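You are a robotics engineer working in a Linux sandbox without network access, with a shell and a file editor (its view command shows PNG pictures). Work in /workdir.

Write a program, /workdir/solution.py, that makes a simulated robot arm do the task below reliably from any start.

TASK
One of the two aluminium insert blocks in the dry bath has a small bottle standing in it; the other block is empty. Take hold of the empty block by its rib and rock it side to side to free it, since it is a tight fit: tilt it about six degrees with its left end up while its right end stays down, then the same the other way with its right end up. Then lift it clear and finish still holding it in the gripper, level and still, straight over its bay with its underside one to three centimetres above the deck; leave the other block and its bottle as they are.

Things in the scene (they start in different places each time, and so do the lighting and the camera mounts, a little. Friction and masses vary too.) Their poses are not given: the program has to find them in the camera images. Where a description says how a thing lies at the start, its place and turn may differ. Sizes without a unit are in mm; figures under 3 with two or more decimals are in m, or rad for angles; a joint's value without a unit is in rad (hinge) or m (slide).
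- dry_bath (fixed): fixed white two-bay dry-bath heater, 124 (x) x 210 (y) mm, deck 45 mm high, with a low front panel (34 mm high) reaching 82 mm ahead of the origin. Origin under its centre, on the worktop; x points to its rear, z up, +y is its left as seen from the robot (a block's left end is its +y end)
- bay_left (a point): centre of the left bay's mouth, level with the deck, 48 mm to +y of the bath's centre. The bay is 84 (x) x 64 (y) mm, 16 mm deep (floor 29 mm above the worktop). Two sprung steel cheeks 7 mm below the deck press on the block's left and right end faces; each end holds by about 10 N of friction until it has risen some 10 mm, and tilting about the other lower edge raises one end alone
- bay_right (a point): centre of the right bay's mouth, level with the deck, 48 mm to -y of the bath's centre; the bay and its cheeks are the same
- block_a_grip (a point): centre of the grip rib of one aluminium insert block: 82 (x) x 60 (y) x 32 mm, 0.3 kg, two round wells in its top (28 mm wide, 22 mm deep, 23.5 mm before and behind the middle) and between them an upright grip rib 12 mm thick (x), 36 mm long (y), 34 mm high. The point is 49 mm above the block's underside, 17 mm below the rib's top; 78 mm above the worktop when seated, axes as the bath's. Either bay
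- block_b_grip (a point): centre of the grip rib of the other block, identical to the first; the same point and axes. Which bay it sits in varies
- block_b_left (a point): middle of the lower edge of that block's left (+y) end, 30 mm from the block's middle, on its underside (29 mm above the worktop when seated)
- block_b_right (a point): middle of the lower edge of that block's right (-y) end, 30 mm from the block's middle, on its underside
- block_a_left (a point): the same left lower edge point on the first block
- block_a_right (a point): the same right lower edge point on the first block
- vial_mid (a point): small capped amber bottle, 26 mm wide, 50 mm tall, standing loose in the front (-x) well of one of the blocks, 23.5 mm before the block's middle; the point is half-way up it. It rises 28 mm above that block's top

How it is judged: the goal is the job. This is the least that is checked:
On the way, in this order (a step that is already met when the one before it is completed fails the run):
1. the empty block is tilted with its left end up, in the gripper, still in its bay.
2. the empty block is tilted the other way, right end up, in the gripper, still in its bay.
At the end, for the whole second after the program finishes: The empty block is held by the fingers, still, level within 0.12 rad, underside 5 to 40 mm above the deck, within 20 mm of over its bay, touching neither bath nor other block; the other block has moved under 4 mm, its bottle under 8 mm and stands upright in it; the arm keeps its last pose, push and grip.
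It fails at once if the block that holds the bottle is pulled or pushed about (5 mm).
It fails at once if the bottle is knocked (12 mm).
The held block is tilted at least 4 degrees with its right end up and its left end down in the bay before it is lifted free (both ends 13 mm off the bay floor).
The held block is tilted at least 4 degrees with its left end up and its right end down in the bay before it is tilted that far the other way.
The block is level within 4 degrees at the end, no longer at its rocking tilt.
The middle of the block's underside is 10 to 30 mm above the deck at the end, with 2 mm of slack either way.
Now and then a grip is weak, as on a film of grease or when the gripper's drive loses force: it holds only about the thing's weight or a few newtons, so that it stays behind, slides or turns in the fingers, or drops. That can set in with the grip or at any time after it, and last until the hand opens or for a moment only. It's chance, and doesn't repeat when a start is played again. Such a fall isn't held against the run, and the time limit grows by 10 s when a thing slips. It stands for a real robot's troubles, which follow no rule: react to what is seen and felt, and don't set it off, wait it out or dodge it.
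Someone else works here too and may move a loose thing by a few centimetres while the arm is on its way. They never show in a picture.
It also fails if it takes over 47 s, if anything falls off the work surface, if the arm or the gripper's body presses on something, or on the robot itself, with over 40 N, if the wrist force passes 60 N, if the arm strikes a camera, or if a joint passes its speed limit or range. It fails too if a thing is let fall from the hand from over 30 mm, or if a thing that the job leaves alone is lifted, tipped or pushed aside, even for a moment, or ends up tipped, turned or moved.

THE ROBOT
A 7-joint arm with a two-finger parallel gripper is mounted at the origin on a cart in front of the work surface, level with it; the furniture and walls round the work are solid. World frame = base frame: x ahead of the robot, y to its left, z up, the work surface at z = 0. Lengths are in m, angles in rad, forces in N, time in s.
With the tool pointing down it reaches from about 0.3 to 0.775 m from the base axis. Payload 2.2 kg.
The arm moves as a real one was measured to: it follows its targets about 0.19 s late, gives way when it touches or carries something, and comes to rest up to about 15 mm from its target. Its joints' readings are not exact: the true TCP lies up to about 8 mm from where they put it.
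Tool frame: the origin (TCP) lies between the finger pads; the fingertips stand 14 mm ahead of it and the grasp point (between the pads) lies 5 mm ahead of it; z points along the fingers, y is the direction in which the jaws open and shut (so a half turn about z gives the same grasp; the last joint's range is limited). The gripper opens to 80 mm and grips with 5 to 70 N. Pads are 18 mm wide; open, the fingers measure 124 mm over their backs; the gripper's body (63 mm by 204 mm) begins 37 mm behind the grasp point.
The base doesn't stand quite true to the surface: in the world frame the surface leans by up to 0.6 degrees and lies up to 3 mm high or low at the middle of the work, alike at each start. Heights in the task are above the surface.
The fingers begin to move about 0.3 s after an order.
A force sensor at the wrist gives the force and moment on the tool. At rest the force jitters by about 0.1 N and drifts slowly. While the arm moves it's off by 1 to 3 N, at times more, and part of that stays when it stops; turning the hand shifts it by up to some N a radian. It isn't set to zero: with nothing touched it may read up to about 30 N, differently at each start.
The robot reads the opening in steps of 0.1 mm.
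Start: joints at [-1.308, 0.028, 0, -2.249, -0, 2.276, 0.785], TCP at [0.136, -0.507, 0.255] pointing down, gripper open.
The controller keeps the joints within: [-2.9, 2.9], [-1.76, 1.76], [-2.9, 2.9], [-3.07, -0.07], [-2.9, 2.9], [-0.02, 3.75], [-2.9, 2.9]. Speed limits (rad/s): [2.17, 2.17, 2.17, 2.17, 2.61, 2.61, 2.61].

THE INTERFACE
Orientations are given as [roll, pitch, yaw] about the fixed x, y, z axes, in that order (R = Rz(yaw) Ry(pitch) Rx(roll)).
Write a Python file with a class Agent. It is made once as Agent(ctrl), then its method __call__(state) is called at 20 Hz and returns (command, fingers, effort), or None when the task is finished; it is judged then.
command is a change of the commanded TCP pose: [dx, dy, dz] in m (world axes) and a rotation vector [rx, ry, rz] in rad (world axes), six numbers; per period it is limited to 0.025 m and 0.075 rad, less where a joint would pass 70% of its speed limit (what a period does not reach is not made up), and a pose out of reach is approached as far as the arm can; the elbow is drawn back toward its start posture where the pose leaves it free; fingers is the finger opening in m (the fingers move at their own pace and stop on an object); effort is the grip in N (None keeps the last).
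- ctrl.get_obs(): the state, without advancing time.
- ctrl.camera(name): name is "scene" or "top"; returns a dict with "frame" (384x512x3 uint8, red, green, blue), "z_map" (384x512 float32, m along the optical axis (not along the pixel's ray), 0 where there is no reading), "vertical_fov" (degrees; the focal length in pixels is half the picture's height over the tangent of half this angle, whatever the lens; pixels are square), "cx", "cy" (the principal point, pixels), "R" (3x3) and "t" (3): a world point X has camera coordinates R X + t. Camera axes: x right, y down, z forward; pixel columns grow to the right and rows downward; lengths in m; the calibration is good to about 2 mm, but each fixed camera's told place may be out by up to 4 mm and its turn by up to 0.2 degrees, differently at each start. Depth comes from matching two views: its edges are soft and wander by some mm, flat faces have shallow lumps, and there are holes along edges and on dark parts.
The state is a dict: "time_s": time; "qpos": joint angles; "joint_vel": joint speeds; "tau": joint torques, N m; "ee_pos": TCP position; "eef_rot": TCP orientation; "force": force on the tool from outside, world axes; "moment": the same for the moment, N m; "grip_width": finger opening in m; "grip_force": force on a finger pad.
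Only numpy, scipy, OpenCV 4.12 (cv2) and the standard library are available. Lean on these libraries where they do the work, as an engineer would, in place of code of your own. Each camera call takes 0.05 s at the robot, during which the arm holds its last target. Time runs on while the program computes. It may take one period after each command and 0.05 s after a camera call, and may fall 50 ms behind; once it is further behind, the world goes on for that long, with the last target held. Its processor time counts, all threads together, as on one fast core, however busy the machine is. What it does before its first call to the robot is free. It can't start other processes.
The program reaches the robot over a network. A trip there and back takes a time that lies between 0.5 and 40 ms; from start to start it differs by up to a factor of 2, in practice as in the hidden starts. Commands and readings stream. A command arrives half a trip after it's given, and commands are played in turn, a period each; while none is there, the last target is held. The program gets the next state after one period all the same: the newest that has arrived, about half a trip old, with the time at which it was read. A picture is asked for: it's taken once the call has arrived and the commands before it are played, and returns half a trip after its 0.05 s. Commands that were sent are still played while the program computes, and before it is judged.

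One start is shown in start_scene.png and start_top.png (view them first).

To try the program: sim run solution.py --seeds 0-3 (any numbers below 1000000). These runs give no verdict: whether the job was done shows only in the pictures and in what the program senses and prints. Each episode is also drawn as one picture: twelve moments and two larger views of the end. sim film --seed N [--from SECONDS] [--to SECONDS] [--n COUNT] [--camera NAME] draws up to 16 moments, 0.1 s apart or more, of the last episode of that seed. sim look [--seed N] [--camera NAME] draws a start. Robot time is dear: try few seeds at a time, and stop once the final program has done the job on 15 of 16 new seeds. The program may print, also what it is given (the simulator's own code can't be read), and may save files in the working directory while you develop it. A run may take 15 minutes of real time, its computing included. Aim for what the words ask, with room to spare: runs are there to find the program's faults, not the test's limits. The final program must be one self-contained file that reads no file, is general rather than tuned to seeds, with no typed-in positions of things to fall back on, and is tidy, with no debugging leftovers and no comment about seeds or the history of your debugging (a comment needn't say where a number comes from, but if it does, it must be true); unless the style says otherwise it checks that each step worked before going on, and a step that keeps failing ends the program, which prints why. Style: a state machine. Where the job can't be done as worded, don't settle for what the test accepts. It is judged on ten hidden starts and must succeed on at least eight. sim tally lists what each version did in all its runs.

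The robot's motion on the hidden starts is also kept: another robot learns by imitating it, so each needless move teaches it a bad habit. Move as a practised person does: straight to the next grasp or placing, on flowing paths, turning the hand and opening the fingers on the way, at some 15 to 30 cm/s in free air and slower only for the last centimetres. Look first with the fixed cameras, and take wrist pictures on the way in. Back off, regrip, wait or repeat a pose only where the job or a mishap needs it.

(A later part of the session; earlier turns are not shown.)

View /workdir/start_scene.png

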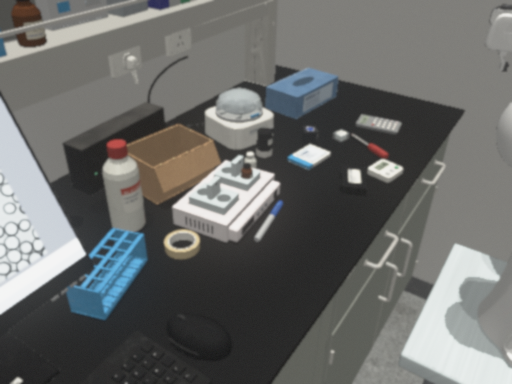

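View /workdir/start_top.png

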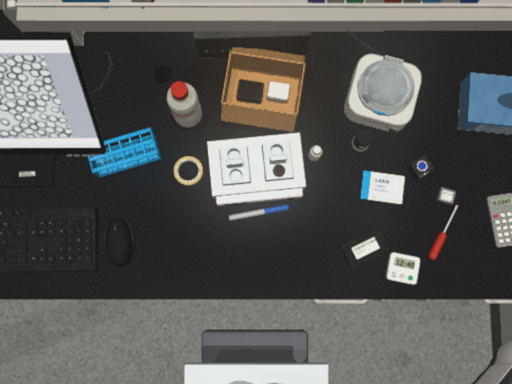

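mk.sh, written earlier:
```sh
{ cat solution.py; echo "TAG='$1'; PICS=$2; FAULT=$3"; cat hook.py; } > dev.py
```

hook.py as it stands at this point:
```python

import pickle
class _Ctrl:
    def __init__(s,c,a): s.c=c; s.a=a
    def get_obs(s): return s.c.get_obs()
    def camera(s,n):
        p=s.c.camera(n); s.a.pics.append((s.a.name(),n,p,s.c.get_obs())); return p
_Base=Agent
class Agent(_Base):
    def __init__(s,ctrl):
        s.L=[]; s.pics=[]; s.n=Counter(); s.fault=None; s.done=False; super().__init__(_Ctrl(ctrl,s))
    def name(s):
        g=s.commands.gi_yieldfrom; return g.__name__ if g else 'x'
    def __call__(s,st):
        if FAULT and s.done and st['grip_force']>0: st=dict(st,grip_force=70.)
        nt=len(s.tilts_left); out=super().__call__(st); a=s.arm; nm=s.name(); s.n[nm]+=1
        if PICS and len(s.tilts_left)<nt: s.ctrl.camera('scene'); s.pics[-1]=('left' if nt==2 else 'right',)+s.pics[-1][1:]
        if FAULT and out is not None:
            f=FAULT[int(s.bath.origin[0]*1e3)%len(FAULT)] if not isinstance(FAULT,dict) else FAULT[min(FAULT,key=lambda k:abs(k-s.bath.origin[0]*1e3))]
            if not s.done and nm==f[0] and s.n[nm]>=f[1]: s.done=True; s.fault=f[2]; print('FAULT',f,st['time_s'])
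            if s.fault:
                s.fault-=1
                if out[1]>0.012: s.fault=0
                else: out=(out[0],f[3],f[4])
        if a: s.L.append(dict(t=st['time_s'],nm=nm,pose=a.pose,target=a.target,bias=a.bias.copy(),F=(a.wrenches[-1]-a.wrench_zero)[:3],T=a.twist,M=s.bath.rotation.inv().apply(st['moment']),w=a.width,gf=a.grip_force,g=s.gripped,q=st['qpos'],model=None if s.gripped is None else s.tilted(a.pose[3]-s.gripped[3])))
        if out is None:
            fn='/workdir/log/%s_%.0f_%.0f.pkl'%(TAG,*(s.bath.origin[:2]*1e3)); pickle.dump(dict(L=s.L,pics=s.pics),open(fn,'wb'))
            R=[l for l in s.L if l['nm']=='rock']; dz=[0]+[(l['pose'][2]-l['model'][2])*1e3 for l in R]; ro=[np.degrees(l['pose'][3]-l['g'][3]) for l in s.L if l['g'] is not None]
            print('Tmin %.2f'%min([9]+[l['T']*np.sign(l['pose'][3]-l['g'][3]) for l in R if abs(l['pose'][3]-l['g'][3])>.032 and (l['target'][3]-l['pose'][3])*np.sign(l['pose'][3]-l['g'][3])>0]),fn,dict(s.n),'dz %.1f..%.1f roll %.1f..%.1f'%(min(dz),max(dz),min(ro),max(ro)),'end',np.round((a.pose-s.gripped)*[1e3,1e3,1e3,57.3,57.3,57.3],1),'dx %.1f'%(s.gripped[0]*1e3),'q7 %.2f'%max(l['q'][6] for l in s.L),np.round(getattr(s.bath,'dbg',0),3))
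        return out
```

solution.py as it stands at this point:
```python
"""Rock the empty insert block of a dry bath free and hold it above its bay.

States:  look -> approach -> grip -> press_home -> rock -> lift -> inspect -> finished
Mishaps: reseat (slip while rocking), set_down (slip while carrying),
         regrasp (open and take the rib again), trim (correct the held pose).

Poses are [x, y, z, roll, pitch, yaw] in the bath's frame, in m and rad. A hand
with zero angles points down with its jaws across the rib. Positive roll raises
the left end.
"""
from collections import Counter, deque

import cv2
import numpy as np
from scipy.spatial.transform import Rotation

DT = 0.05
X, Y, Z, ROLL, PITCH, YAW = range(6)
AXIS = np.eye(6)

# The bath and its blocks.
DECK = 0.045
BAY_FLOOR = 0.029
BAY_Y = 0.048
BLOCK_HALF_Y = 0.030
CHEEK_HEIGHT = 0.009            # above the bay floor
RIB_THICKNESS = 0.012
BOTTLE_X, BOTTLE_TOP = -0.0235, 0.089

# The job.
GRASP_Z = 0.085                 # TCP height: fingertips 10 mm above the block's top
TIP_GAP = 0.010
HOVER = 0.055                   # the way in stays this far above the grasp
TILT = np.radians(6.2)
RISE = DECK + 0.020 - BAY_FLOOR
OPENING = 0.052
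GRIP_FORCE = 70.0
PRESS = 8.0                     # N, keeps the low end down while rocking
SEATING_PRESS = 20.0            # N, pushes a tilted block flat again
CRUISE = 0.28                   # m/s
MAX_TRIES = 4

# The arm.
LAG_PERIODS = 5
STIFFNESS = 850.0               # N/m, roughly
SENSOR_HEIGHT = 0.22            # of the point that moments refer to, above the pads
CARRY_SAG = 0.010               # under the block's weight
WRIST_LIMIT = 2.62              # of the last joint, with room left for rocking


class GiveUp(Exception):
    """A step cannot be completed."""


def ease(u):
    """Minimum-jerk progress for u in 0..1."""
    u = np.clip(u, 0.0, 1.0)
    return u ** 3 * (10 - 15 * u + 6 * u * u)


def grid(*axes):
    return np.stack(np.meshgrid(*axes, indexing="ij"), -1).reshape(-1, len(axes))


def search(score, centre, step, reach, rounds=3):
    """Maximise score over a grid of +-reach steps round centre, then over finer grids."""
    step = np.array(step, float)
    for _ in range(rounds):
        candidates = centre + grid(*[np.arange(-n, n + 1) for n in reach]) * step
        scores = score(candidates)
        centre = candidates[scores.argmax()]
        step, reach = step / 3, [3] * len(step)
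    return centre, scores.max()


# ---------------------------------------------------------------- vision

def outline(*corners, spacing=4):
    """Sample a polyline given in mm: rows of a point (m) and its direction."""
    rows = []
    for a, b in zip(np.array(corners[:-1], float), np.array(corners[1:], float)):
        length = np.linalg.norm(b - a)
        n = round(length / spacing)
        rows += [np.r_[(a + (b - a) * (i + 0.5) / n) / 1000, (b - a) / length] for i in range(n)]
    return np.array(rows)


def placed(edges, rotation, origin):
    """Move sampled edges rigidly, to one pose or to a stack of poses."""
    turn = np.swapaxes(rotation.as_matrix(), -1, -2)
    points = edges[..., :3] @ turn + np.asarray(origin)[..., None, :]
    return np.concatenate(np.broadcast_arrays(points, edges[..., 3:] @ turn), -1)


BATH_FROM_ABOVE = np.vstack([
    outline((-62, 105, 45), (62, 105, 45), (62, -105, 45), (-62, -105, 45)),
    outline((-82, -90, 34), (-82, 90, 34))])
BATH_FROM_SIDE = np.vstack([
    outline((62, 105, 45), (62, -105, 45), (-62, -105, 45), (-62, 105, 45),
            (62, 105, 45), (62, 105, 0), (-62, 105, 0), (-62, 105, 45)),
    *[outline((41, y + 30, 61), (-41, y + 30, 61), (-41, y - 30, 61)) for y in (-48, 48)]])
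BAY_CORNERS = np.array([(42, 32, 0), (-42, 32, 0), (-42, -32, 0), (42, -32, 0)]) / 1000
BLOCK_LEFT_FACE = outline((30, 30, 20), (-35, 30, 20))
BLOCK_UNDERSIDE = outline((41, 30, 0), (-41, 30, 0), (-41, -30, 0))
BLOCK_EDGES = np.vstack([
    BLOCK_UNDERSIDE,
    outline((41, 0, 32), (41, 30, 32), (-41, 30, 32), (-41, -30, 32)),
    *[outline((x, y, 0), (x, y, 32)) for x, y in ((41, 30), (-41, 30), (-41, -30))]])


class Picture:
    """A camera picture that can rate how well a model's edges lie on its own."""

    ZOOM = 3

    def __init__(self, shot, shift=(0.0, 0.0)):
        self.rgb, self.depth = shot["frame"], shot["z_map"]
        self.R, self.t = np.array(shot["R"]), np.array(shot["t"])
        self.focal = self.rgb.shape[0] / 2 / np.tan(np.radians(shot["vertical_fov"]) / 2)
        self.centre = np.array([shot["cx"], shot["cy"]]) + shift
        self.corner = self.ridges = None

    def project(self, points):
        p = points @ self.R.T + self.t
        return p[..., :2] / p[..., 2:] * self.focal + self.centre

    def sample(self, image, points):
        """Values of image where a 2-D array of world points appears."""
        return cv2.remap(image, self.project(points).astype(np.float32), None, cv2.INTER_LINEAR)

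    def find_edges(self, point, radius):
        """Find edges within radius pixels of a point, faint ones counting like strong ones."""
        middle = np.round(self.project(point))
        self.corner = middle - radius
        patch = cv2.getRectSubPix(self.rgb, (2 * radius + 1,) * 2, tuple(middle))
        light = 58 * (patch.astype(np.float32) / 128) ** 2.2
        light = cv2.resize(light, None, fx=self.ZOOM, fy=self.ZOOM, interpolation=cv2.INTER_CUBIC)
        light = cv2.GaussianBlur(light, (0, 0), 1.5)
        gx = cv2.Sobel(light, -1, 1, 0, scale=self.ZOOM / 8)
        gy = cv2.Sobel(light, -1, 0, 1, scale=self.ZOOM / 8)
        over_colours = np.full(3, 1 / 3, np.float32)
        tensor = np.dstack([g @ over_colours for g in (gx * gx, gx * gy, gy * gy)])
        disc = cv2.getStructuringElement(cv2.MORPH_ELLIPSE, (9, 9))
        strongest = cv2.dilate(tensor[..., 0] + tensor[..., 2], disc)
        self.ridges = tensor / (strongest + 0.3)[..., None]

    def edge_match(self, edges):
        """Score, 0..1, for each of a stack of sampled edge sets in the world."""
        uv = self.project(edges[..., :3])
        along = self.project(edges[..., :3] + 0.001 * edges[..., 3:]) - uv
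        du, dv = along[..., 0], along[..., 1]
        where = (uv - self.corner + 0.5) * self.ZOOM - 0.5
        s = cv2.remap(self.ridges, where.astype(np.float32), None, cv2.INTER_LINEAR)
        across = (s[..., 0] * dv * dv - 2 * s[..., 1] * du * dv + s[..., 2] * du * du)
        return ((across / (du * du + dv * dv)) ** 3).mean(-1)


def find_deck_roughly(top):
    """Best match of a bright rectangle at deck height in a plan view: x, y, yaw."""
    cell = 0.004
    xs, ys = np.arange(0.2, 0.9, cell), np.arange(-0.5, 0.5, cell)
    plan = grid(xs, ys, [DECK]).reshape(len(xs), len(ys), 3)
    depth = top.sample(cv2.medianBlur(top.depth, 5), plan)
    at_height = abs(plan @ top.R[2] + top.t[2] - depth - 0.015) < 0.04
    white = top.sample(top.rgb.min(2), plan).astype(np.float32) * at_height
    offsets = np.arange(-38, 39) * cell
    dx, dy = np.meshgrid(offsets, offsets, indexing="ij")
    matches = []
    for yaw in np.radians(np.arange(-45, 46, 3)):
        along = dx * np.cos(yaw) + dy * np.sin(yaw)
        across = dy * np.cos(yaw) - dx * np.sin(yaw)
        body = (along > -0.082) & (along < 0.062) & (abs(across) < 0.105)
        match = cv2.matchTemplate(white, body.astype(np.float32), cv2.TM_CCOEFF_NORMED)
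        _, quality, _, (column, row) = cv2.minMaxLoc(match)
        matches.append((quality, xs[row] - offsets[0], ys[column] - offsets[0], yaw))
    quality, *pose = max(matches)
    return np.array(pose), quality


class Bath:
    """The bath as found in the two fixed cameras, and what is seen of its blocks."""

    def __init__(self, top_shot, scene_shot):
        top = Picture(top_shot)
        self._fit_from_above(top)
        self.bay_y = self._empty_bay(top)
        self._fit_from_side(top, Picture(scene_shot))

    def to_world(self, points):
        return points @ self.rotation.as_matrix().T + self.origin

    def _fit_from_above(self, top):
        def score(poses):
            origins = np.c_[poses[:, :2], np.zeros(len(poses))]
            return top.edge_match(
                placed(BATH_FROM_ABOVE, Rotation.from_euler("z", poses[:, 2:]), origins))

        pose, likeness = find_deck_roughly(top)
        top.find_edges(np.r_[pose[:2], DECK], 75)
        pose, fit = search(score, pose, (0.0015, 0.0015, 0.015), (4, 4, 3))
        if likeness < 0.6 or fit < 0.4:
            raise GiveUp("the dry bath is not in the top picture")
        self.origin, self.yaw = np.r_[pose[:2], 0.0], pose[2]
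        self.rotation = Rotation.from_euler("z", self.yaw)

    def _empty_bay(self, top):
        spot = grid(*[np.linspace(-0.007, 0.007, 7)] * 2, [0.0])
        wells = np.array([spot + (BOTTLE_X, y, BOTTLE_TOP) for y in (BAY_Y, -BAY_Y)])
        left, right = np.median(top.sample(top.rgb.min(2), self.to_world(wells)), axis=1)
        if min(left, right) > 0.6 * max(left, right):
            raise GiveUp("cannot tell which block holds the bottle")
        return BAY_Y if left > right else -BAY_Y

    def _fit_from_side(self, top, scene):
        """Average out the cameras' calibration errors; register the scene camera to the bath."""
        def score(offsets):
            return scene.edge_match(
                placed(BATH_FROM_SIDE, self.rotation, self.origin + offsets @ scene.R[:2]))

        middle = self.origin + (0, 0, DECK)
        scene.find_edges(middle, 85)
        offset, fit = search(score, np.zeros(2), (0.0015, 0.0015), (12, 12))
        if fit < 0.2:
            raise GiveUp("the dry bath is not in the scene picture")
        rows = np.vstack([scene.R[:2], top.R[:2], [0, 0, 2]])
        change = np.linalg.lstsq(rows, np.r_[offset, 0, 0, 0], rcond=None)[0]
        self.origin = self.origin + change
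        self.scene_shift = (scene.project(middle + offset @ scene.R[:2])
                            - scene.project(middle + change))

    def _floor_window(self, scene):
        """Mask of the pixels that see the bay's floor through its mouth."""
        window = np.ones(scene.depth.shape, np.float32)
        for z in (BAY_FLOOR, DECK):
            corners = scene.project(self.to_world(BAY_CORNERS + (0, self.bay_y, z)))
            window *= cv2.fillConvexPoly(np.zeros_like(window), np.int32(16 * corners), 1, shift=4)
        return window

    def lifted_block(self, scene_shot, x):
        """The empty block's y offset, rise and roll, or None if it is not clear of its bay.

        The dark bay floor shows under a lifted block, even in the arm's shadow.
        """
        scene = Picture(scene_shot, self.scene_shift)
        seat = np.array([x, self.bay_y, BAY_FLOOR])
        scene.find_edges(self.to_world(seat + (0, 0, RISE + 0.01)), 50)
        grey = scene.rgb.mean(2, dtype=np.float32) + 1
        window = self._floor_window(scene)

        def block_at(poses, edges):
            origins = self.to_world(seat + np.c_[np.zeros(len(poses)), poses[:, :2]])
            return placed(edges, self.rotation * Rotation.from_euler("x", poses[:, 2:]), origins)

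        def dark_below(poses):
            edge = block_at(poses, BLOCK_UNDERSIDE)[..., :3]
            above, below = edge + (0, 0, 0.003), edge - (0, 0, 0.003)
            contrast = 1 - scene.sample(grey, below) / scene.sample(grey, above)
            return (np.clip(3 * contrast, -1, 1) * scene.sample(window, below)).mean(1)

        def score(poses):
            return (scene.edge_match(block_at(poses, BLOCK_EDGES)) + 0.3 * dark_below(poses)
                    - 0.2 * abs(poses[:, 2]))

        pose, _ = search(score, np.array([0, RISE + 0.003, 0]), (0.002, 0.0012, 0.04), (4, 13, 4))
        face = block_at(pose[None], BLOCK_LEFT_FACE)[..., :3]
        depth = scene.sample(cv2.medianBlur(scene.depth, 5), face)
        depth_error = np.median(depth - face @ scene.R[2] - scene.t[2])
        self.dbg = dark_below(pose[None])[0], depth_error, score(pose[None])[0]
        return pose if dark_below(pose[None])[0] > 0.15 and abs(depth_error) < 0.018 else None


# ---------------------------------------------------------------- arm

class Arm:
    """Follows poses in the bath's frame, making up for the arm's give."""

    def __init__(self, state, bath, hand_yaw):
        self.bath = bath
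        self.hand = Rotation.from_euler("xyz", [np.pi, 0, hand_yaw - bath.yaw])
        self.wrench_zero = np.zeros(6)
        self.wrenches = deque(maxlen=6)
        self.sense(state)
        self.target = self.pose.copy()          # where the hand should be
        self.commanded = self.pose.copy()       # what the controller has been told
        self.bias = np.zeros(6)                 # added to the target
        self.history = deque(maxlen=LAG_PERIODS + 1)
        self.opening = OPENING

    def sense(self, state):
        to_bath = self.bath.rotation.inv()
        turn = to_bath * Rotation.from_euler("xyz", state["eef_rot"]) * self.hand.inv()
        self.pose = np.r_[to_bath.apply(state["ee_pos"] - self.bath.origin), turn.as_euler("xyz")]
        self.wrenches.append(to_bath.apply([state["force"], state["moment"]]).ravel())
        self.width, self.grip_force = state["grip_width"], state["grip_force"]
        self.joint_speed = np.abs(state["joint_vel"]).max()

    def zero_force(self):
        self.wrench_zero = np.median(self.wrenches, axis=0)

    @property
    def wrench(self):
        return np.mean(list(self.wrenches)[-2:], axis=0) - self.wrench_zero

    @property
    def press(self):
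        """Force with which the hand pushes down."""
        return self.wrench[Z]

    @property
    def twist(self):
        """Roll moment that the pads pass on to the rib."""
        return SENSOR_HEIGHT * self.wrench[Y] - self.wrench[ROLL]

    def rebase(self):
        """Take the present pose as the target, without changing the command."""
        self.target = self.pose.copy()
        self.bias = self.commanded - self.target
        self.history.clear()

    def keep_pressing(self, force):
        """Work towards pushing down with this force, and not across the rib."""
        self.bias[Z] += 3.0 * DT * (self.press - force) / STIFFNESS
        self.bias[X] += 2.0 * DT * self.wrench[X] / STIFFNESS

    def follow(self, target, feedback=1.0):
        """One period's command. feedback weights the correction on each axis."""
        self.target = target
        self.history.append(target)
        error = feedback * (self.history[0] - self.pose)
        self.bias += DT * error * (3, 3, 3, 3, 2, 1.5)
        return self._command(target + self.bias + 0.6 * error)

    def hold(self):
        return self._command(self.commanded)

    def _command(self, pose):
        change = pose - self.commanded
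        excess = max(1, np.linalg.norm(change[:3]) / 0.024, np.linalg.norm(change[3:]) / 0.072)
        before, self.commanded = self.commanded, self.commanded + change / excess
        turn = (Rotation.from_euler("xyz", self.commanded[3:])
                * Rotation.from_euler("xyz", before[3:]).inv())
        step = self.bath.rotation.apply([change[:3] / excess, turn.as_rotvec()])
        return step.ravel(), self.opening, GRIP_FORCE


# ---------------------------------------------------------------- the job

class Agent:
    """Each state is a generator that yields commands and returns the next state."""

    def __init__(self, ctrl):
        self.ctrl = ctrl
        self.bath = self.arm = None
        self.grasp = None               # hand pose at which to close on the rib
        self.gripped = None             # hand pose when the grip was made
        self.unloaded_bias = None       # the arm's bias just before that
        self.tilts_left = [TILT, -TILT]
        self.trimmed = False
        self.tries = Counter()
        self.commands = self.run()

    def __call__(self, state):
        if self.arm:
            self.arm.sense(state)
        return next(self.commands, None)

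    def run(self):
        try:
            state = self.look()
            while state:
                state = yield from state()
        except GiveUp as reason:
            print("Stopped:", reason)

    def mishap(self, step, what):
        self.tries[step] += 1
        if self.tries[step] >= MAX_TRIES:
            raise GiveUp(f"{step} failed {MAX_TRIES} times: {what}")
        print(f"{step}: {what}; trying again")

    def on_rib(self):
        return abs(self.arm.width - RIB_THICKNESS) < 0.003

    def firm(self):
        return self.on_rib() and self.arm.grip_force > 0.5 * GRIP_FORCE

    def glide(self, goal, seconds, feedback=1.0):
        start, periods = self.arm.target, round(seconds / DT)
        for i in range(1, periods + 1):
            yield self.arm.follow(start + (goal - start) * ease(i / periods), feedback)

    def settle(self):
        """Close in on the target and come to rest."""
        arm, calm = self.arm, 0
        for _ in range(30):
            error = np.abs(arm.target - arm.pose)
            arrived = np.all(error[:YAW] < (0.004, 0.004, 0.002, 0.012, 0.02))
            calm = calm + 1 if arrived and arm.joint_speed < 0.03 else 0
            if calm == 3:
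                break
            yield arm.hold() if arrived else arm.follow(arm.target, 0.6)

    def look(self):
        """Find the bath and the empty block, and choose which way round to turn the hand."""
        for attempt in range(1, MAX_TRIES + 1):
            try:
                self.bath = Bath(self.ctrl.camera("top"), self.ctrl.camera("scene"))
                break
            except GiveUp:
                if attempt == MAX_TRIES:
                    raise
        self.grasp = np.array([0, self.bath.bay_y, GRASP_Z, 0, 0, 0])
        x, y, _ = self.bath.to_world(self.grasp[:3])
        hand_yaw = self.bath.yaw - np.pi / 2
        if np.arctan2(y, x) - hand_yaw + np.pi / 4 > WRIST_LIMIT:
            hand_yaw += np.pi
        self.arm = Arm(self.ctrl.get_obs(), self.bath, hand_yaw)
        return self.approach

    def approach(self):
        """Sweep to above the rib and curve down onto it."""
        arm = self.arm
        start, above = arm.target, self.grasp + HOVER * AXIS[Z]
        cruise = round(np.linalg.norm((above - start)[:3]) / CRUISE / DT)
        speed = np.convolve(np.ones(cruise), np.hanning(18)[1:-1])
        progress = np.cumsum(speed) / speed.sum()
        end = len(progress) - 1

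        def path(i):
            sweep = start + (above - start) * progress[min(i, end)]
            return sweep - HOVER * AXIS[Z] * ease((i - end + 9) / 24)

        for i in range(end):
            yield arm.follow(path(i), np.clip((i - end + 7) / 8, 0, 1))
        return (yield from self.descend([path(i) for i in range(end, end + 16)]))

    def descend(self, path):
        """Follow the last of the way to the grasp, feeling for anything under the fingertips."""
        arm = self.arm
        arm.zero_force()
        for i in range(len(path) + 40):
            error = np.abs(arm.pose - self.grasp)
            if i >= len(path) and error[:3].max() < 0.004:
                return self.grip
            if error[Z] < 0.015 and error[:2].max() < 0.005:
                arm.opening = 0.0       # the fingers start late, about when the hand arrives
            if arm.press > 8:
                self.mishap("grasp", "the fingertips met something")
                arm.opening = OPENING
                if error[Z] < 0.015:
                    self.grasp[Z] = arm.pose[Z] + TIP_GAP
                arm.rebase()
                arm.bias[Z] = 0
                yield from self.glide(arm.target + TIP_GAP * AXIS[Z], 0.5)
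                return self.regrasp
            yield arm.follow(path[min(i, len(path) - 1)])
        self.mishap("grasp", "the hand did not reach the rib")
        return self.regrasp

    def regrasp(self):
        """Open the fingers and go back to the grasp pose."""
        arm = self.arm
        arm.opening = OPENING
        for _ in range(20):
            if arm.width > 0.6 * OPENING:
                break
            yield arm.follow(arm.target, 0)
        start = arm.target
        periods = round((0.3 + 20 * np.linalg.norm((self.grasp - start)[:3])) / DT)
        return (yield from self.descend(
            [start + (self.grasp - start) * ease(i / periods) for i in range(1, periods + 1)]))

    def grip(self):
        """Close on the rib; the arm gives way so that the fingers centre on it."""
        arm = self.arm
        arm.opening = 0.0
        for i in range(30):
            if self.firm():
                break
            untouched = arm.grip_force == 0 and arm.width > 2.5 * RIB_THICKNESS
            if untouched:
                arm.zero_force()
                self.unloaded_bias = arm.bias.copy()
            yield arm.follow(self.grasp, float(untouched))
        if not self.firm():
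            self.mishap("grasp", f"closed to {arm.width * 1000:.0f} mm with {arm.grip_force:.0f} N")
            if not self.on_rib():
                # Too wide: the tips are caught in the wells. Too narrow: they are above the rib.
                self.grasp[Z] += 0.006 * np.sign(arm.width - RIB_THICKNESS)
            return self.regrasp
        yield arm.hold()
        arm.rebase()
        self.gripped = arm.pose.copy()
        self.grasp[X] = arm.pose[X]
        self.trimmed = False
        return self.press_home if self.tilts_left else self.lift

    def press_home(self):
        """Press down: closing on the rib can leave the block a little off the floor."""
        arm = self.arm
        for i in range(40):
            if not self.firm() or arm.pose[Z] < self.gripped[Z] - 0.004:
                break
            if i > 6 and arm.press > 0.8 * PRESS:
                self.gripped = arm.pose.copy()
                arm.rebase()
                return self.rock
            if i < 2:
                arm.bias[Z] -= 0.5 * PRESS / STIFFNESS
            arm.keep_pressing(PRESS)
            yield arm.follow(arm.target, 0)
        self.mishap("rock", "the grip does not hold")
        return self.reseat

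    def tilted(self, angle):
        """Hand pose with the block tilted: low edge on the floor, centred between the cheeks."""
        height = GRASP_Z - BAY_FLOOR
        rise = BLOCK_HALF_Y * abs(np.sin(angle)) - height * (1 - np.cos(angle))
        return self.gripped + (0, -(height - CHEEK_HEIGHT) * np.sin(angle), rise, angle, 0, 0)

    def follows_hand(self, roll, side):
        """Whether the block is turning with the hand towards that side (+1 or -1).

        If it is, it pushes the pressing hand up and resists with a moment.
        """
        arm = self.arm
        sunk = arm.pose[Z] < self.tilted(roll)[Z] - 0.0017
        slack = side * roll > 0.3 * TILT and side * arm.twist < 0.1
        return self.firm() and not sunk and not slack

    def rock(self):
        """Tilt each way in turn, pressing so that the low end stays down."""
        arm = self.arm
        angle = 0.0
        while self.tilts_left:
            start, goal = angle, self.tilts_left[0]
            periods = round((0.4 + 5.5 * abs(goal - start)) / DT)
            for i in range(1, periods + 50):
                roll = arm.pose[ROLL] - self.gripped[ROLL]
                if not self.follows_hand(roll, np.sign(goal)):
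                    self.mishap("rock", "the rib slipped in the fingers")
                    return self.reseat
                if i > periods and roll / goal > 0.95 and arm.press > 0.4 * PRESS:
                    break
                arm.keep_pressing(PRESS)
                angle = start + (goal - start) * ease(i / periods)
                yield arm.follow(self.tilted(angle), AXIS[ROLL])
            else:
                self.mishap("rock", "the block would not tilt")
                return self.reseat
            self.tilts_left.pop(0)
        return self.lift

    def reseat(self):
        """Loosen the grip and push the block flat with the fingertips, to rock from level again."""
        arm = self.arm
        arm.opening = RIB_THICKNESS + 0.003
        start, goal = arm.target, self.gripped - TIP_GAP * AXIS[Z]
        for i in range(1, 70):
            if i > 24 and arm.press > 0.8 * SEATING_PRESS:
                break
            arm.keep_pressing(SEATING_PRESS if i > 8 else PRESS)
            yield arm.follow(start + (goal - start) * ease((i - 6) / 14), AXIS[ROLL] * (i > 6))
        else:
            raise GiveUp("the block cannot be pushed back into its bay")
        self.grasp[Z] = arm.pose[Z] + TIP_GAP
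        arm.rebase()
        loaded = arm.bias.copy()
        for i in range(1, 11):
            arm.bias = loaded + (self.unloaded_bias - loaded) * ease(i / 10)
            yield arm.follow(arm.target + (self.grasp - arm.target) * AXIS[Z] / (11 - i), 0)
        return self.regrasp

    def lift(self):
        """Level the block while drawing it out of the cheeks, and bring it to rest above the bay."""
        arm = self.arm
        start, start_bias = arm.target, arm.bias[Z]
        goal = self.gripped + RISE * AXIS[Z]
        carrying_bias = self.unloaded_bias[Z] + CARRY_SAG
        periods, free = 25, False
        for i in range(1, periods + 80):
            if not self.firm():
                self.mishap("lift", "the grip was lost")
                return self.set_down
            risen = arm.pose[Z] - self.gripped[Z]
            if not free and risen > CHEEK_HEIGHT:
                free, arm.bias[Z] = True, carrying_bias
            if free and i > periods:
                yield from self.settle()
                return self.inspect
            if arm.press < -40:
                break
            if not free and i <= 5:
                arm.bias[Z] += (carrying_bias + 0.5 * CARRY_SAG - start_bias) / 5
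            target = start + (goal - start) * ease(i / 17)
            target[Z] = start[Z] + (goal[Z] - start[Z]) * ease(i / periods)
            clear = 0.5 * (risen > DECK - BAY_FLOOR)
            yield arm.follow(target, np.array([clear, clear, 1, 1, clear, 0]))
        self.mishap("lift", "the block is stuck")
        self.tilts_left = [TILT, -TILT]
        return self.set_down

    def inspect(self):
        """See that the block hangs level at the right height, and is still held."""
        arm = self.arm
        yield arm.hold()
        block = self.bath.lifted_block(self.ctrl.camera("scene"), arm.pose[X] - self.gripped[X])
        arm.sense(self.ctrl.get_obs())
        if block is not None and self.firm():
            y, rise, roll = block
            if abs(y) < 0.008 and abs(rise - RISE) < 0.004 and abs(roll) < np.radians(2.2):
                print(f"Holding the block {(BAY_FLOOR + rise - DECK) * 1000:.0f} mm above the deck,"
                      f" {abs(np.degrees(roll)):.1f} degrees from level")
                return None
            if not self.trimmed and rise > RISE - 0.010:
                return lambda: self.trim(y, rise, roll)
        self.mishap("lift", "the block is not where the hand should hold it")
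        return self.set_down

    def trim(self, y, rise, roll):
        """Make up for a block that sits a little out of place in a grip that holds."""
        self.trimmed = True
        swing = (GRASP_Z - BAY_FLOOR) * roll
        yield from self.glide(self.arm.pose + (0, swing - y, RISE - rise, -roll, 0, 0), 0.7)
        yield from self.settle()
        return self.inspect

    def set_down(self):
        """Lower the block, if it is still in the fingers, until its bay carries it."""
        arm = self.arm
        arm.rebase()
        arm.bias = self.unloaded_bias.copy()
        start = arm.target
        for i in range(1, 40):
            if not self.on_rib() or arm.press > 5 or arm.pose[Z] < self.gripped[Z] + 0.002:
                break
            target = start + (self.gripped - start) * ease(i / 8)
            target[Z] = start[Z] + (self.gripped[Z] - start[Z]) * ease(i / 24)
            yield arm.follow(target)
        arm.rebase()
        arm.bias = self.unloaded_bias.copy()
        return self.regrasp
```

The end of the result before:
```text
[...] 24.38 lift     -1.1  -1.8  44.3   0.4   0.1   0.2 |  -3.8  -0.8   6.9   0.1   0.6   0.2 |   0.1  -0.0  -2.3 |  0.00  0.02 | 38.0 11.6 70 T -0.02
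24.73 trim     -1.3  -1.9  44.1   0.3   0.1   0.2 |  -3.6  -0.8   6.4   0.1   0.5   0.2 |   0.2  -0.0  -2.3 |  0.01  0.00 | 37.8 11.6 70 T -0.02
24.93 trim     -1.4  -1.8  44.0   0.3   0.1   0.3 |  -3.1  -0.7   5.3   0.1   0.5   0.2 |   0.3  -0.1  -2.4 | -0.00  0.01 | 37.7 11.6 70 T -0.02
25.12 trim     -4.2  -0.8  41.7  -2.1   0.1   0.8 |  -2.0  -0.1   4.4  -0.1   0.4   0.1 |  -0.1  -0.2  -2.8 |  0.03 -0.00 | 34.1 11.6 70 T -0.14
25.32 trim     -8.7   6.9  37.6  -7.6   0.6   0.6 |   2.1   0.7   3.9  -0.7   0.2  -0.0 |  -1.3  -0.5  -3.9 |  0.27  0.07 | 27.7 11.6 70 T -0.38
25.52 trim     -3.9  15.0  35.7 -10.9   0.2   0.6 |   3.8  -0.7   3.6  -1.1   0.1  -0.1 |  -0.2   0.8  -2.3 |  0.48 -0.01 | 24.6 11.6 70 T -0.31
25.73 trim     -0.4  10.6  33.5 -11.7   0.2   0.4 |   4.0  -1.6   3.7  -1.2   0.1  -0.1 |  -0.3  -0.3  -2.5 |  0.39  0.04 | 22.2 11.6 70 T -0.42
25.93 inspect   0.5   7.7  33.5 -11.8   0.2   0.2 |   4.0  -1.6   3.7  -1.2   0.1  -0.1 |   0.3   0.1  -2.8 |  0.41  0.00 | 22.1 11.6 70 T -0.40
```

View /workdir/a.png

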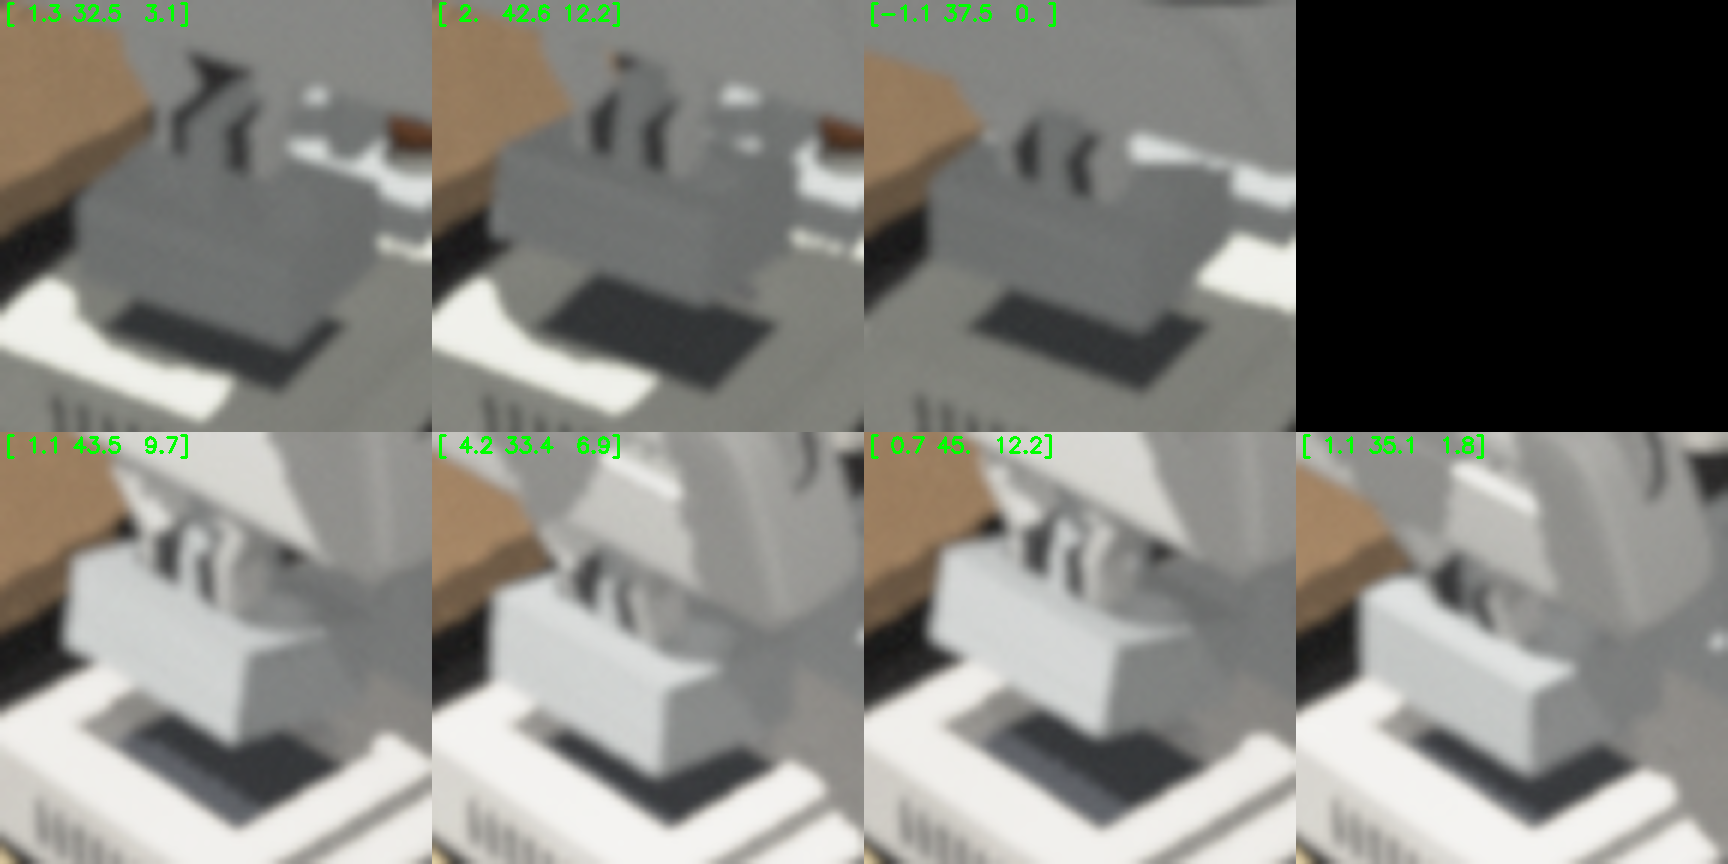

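```bash
cd /workdir; python - <<'E'
s=open('solution.py').read()
def rep(a,b):
    global s
    assert s.count(a)==1,a
    s=s.replace(a,b)
def between(a,b,new):
    global s
    i=s.index(a); j=s.index(b,i) if b else len(s); s=s[:i]+new+s[j:]
rep("MAX_TRIES = 4","MAX_TRIES = 5")
rep("GRASP_Z = 0.085                 # TCP height: fingertips 10 mm above the block's top\nTIP_GAP = 0.010",
    "TIP_GAP = 0.010                 # between the fingertips and the block's top\nGRASP_Z = BAY_FLOOR + BLOCK_HEIGHT + TIP_GAP + 0.014    # of the TCP")
rep("BLOCK_HALF_Y = 0.030","BLOCK_HALF_Y = 0.030\nBLOCK_HEIGHT = 0.032")
rep("def lifted_block(self, scene_shot, x):","def lifted_block(self, scene_shot, x, near=None):")
rep('''        The dark bay floor shows under a lifted block, even in the arm's shadow.
''','''        The dark bay floor shows under a lifted block, even in the arm's shadow.
        x is the block's offset across the rib; near narrows the search to a pose.
''')
between("        pose, _ = search(score, np.array([0, RISE","        face = ",'''        centre, reach = ((0, RISE + 0.003, 0), (3, 12, 6)) if near is None else (near, (1, 3, 1))
        pose, _ = search(score, np.array(centre), (0.0025, 0.0015, 0.05), reach)
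        # Depth tells a lifted block's underside from a seated block's top edge.
''')
rep("        self.dbg = dark_below(pose[None])[0], depth_error, score(pose[None])[0]\n","")
between("    def keep_pressing","    def follow",'''    def keep_pressing(self, force):
        self.bias[Z] += 3.0 * DT * (self.press - force) / STIFFNESS

    def give_way(self):
        """Let the bay's walls decide where the hand is across the rib."""
        self.bias[X] += 2.5 * DT * self.wrench[X] / STIFFNESS

''')
between("    def regrasp(self)","    def grip(self)",'''    def regrasp(self):
        """Open the fingers and go back to the grasp pose."""
        arm = self.arm
        arm.opening = OPENING
        for _ in range(20):
            if arm.width > 2 * RIB_THICKNESS:
                break
            yield arm.follow(arm.target, 0)
        start = arm.target
        periods = round((0.3 + 20 * np.linalg.norm((self.grasp - start)[:3])) / DT)
        return (yield from self.descend(
            [start + (self.grasp - start) * ease(i / periods) for i in range(1, periods + 1)]))

''')
rep('''            arm.keep_pressing(PRESS)
            yield arm.follow(arm.target, 0)
        self.mishap("rock", "the grip does not hold")
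        return self.reseat
''','''            arm.keep_pressing(PRESS)
            arm.give_way()
            yield arm.follow(arm.target, 0)
        self.mishap("rock", "the grip does not hold")
        self.unload()
        return self.regrasp
''')
rep('''                arm.keep_pressing(PRESS)
                angle''','''                arm.keep_pressing(PRESS)
                arm.give_way()
                angle''')
rep('''    def glide(self''','''    def unload(self):
        """Stay where the hand is and stop pushing or pulling."""
        self.arm.rebase()
        self.arm.bias = self.unloaded_bias.copy()

    def glide(self''')
between("    def reseat","    def trim",'''    def reseat(self):
        """Loosen the grip and push the block flat with the fingertips, to rock from level again."""
        arm = self.arm
        arm.opening = RIB_THICKNESS + 0.003
        start, goal = arm.target, self.gripped - TIP_GAP * AXIS[Z]
        for i in range(1, 70):
            level = abs(arm.pose[ROLL] - goal[ROLL]) < 0.03
            if i > 22 and level and arm.press > 0.8 * SEATING_PRESS:
                break
            loose = i > FINGER_DELAY
            arm.keep_pressing(SEATING_PRESS if loose else PRESS)
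            yield arm.follow(start + (goal - start) * ease((i - FINGER_DELAY) / 14),
                             loose * (AXIS[ROLL] + AXIS[PITCH]))
        else:
            raise GiveUp("the block cannot be pushed back into its bay")
        self.grasp[Z] = arm.pose[Z] + TIP_GAP
        arm.rebase()
        start, loaded = arm.target, arm.bias.copy()
        for i in range(1, 9):
            arm.bias = loaded + (self.unloaded_bias - loaded) * ease(i / 6)
            if i == 4:
                arm.opening = OPENING
            yield arm.follow(start + (self.grasp - start) * ease(i / 8), 0)
        return self.regrasp

    def lift(self):
        """Level the block while drawing it out of the cheeks; bring it to rest above the bay."""
        arm = self.arm
        start, start_bias = arm.target, arm.bias[Z]
        # A block that was put back or dropped may stand a little proud of the floor.
        goal = self.gripped + (RISE - 0.003 * (self.tries["lift"] > 0)) * AXIS[Z]
        carrying_bias = self.unloaded_bias[Z] + CARRY_SAG
        periods, free = 25, False
        for i in range(1, periods + 80):
            if not self.firm():
                self.mishap("lift", "the grip gave way")
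                return self.set_down
            risen = arm.pose[Z] - self.gripped[Z]
            if not free and risen > CHEEK_HEIGHT:
                free, arm.bias[Z] = True, carrying_bias
            if free and i > periods:
                yield from self.settle()
                return self.inspect
            if arm.press < -40:
                break
            if not free and i <= 5:
                arm.bias[Z] += (carrying_bias + 0.5 * CARRY_SAG - start_bias) / 5
            if not free:
                arm.give_way()
            target = start + (goal - start) * ease(i / 17)
            target[Z] = start[Z] + (goal[Z] - start[Z]) * ease(i / periods)
            clear = 0.5 * (risen > DECK - BAY_FLOOR)
            yield arm.follow(target, np.array([clear, clear, 0.4 if free else 1, 1, clear, 0]))
        self.mishap("lift", "the block is stuck")
        self.tilts_left = [TILT, -TILT]
        return self.set_down

    def see_block(self, near=None):
        """The held block's y offset, rise and roll (None if it is not held), and the hand's z."""
        arm = self.arm
        shot = self.ctrl.camera("scene")
        arm.sense(self.ctrl.get_obs())
        if not self.firm():
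            return None, arm.pose[Z]
        return self.bath.lifted_block(shot, arm.pose[X] - self.gripped[X], near), arm.pose[Z]

    def inspect(self):
        """See that the block hangs level at the right height and is not creeping in the fingers."""
        yield self.arm.hold()
        block, hand_z = self.see_block()
        if block is not None:
            y, rise, roll = block
            if abs(y) < 0.008 and abs(rise - RISE) < 0.005 and abs(roll) < np.radians(2.2):
                later, later_hand_z = self.see_block(near=block)
                if later is not None and rise - later[1] + later_hand_z - hand_z < 0.002:
                    print(f"Holding the block {(BAY_FLOOR + later[1] - DECK) * 1000:.0f} mm above"
                          f" the deck, {abs(np.degrees(later[2])):.1f} degrees from level")
                    return None
            elif self.trims < 2 and rise > RISE - 0.010:
                return lambda: self.trim(y, rise, roll)
        self.mishap("lift", "the block is not where the hand should hold it")
        return self.set_down

''')
rep("self.trimmed = False\n        self.tries","self.trims = 0                  # since the last grip\n        self.tries")
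rep("self.trimmed = False","self.trims = 0")
rep("self.trimmed = True","self.trims += 1")
rep("RISE - rise, -roll, 0, 0), 0.7)","RISE - rise, -roll, 0, 0),\n                              0.6 + 3 * abs(roll))")
between("    def set_down",None,'''    def set_down(self):
        """Lower the block, if it is still in the fingers, until its bay carries it."""
        arm = self.arm
        self.unload()
        start = arm.target
        for i in range(1, 40):
            if not self.on_rib() or arm.press > 5 or arm.pose[Z] < self.gripped[Z] + 0.003:
                break
            target = start + (self.gripped - start) * ease(i / 12)
            target[Z] = start[Z] + (self.gripped[Z] - start[Z]) * ease(i / 24)
            yield arm.follow(target)
        self.unload()
        return self.regrasp
''')
rep("LAG_PERIODS = 5","LAG_PERIODS = 5\nFINGER_DELAY = 6                # periods")
rep("(0.004, 0.004, 0.002, 0.012, 0.02)","(0.004, 0.004, 0.0025, 0.012, 0.02)")
open('solution.py','w').write(s)
h=open('hook.py').read()
h=h.replace("np.round(getattr(s.bath,'dbg',0),3)","'gfmin %.0f'%min([99]+[l['gf'] for l in s.L if l['nm'] in('rock','lift','press_home')]),_seen")
h=h.replace("_Base=Agent","""_seen=[]; _lb=Bath.lifted_block
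def _w(*a,**k):
    r=_lb(*a,**k); _seen.append(None if r is None else (r*[1e3,1e3,57.3]).round(1).tolist()); return r
Bath.lifted_block=_w
_Base=Agent""")
h=h.replace("if FAULT and s.done and st['grip_force']>0","if FAULT and s.fault and st['grip_force']>0")
open('hook.py','w').write(h)
E
sh mk.sh c False None; sim run dev.py --seeds 10-17
```

```text
seed 10: ran (11.37 s, 0.44 s of it while the program computed)
  peaks (forces smoothed over 0.04 s; joint_speed as a share of its limit): {'wrist_N': 13.69, 'joint_speed': 0.26}
  printed:
    Holding the block 19 mm above the deck, 1.0 degrees from level
    Tmin 0.27 /workdir/log/c_498_87.pkl {'approach': 84, 'grip': 13, 'press_home': 7, 'rock': 55, 'lift': 28, 'inspect': 1, 'x': 1} dz -0.5..1.3 roll -6.4..6.3 end [-0.1  1.3 35.  -0.1  0.3  0.1] dx 3.7 q7 0.79 gfmin 69 [[0.6, 33.3, -0.3], [0.6, 34.5, -1.0]]
seed 11: ran (10.77 s, 0.33 s of it while the program computed)
  peaks (forces smoothed over 0.04 s; joint_speed as a share of its limit): {'wrist_N': 13.95, 'joint_speed': 0.4}
  printed:
    Holding the block 19 mm above the deck, 0.0 degrees from level
    Tmin 0.21 /workdir/log/c_516_-12.pkl {'approach': 72, 'grip': 12, 'press_home': 7, 'rock': 55, 'lift': 31, 'inspect': 1, 'x': 1} dz -0.9..0.4 roll -6.3..6.3 end [ 0.5  1.5 35.6 -0.1 -0.2 -0.2] dx 5.9 q7 2.77 gfmin 69 [[1.7, 34.8, 0.0], [1.4, 35.2, 0.0]]
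seed 12: ran (11.17 s, 0.3 s of it while the program computed)
  peaks (forces smoothed over 0.04 s; joint_speed as a share of its limit): {'wrist_N': 12.62, 'joint_speed': 0.26}
  printed:
    Holding the block 18 mm above the deck, 0.0 degrees from level
    Tmin 0.34 /workdir/log/c_508_94.pkl {'approach': 84, 'grip': 13, 'press_home': 7, 'rock': 55, 'lift': 27, 'inspect': 1, 'x': 1} dz -0.5..1.3 roll -6.4..6.3 end [-0.   0.9 35.  -0.2  0.5  0.2] dx 4.2 q7 0.79 gfmin 70 [[-0.3, 33.3, -0.3], [0.0, 33.5, 0.0]]
seed 13: ran (10.85 s, 0.32 s of it while the program computed)
  peaks (forces smoothed over 0.04 s; joint_speed as a share of its limit): {'wrist_N': 14.12, 'joint_speed': 0.34}
  printed:
    Holding the block 20 mm above the deck, 0.3 degrees from level
    Tmin 0.34 /workdir/log/c_520_16.pkl {'approach': 74, 'grip': 12, 'press_home': 7, 'rock': 53, 'lift': 33, 'inspect': 1, 'x': 1} dz -0.5..0.1 roll -6.2..6.3 end [-0.8  0.4 35.8 -0.  -0.4 -0.2] dx 2.2 q7 2.51 gfmin 70 [[0.8, 36.2, -0.6], [0.8, 36.3, -0.3]]
seed 14: ran (11.3 s, 0.28 s of it while the program computed)
  peaks (forces smoothed over 0.04 s; joint_speed as a share of its limit): {'wrist_N': 11.53, 'joint_speed': 0.28}
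  printed:
    Holding the block 20 mm above the deck, 0.0 degrees from level
    Tmin 0.30 /workdir/log/c_585_66.pkl {'approach': 81, 'grip': 13, 'press_home': 7, 'rock': 54, 'lift': 34, 'inspect': 1, 'x': 1} dz -0.8..0.5 roll -6.2..6.2 end [-1.5  0.4 36.  -0.  -0.5  0.1] dx 1.7 q7 2.35 gfmin 70 [[0.6, 36.0, -0.6], [0.3, 35.5, 0.0]]
seed 15: ran (15.31 s, 0.23 s of it while the program computed)
  peaks (forces smoothed over 0.04 s; joint_speed as a share of its limit): {'wrist_N': 27.2, 'joint_speed': 0.36}
  printed:
    rock: the rib slipped in the fingers; trying again
    rock: the grip does not hold; trying again
    Holding the block 20 mm above the deck, 1.3 degrees from level
    Tmin 0.40 /workdir/log/c_477_-47.pkl {'approach': 69, 'grip': 31, 'press_home': 27, 'rock': 54, 'reseat': 30, 'regrasp': 29, 'lift': 30, 'inspect': 1, 'x': 1} dz -0.8..0.2 roll -6.2..6.3 end [-0.7  0.7 37.6  0.   0.   0. ] dx 4.2 q7 2.45 gfmin 54 [[-1.7, 36.3, -1.0], [-1.9, 36.3, -1.3]]
seed 16: ran (11.01 s, 0.33 s of it while the program computed)
  peaks (forces smoothed over 0.04 s; joint_speed as a share of its limit): {'wrist_N': 14.87, 'joint_speed': 0.39}
  printed:
    Holding the block 19 mm above the deck, 0.6 degrees from level
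    Tmin 0.31 /workdir/log/c_494_-18.pkl {'approach': 77, 'grip': 12, 'press_home': 7, 'rock': 55, 'lift': 31, 'inspect': 1, 'x': 1} dz -0.6..0.5 roll -6.3..6.4 end [ 0.4  1.3 35.3 -0.1 -0.3 -0.2] dx 3.2 q7 2.77 gfmin 70 [[1.1, 34.7, -0.3], [1.1, 35.2, -0.6]]
seed 17: ran (10.82 s, 0.23 s of it while the program computed)
  peaks (forces smoothed over 0.04 s; joint_speed as a share of its limit): {'wrist_N': 14.35, 'joint_speed': 0.37}
  printed:
    Holding the block 20 mm above the deck, 1.3 degrees from level
    Tmin 0.34 /workdir/log/c_496_25.pkl {'approach': 74, 'grip': 12, 'press_home': 7, 'rock': 54, 'lift': 33, 'inspect': 1, 'x': 1} dz -0.5..0.3 roll -6.2..6.3 end [-1.9  1.  35.2 -0.  -0.3 -0.2] dx 3.1 q7 2.66 gfmin 70 [[0.6, 35.2, 0.0], [0.3, 35.5, -1.3]]
seed 10 drawn, picture: /workdir/pics/film_34_10.png
seed 11 drawn, picture: /workdir/pics/film_34_11.png
seed 12 drawn, picture: /workdir/pics/film_34_12.png
seed 13 drawn, picture: /workdir/pics/film_34_13.png
seed 14 drawn, picture: /workdir/pics/film_34_14.png
seed 15 drawn, picture: /workdir/pics/film_34_15.png
seed 16 drawn, picture: /workdir/pics/film_34_16.png
seed 17 drawn, picture: /workdir/pics/film_34_17.png
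8 run
```

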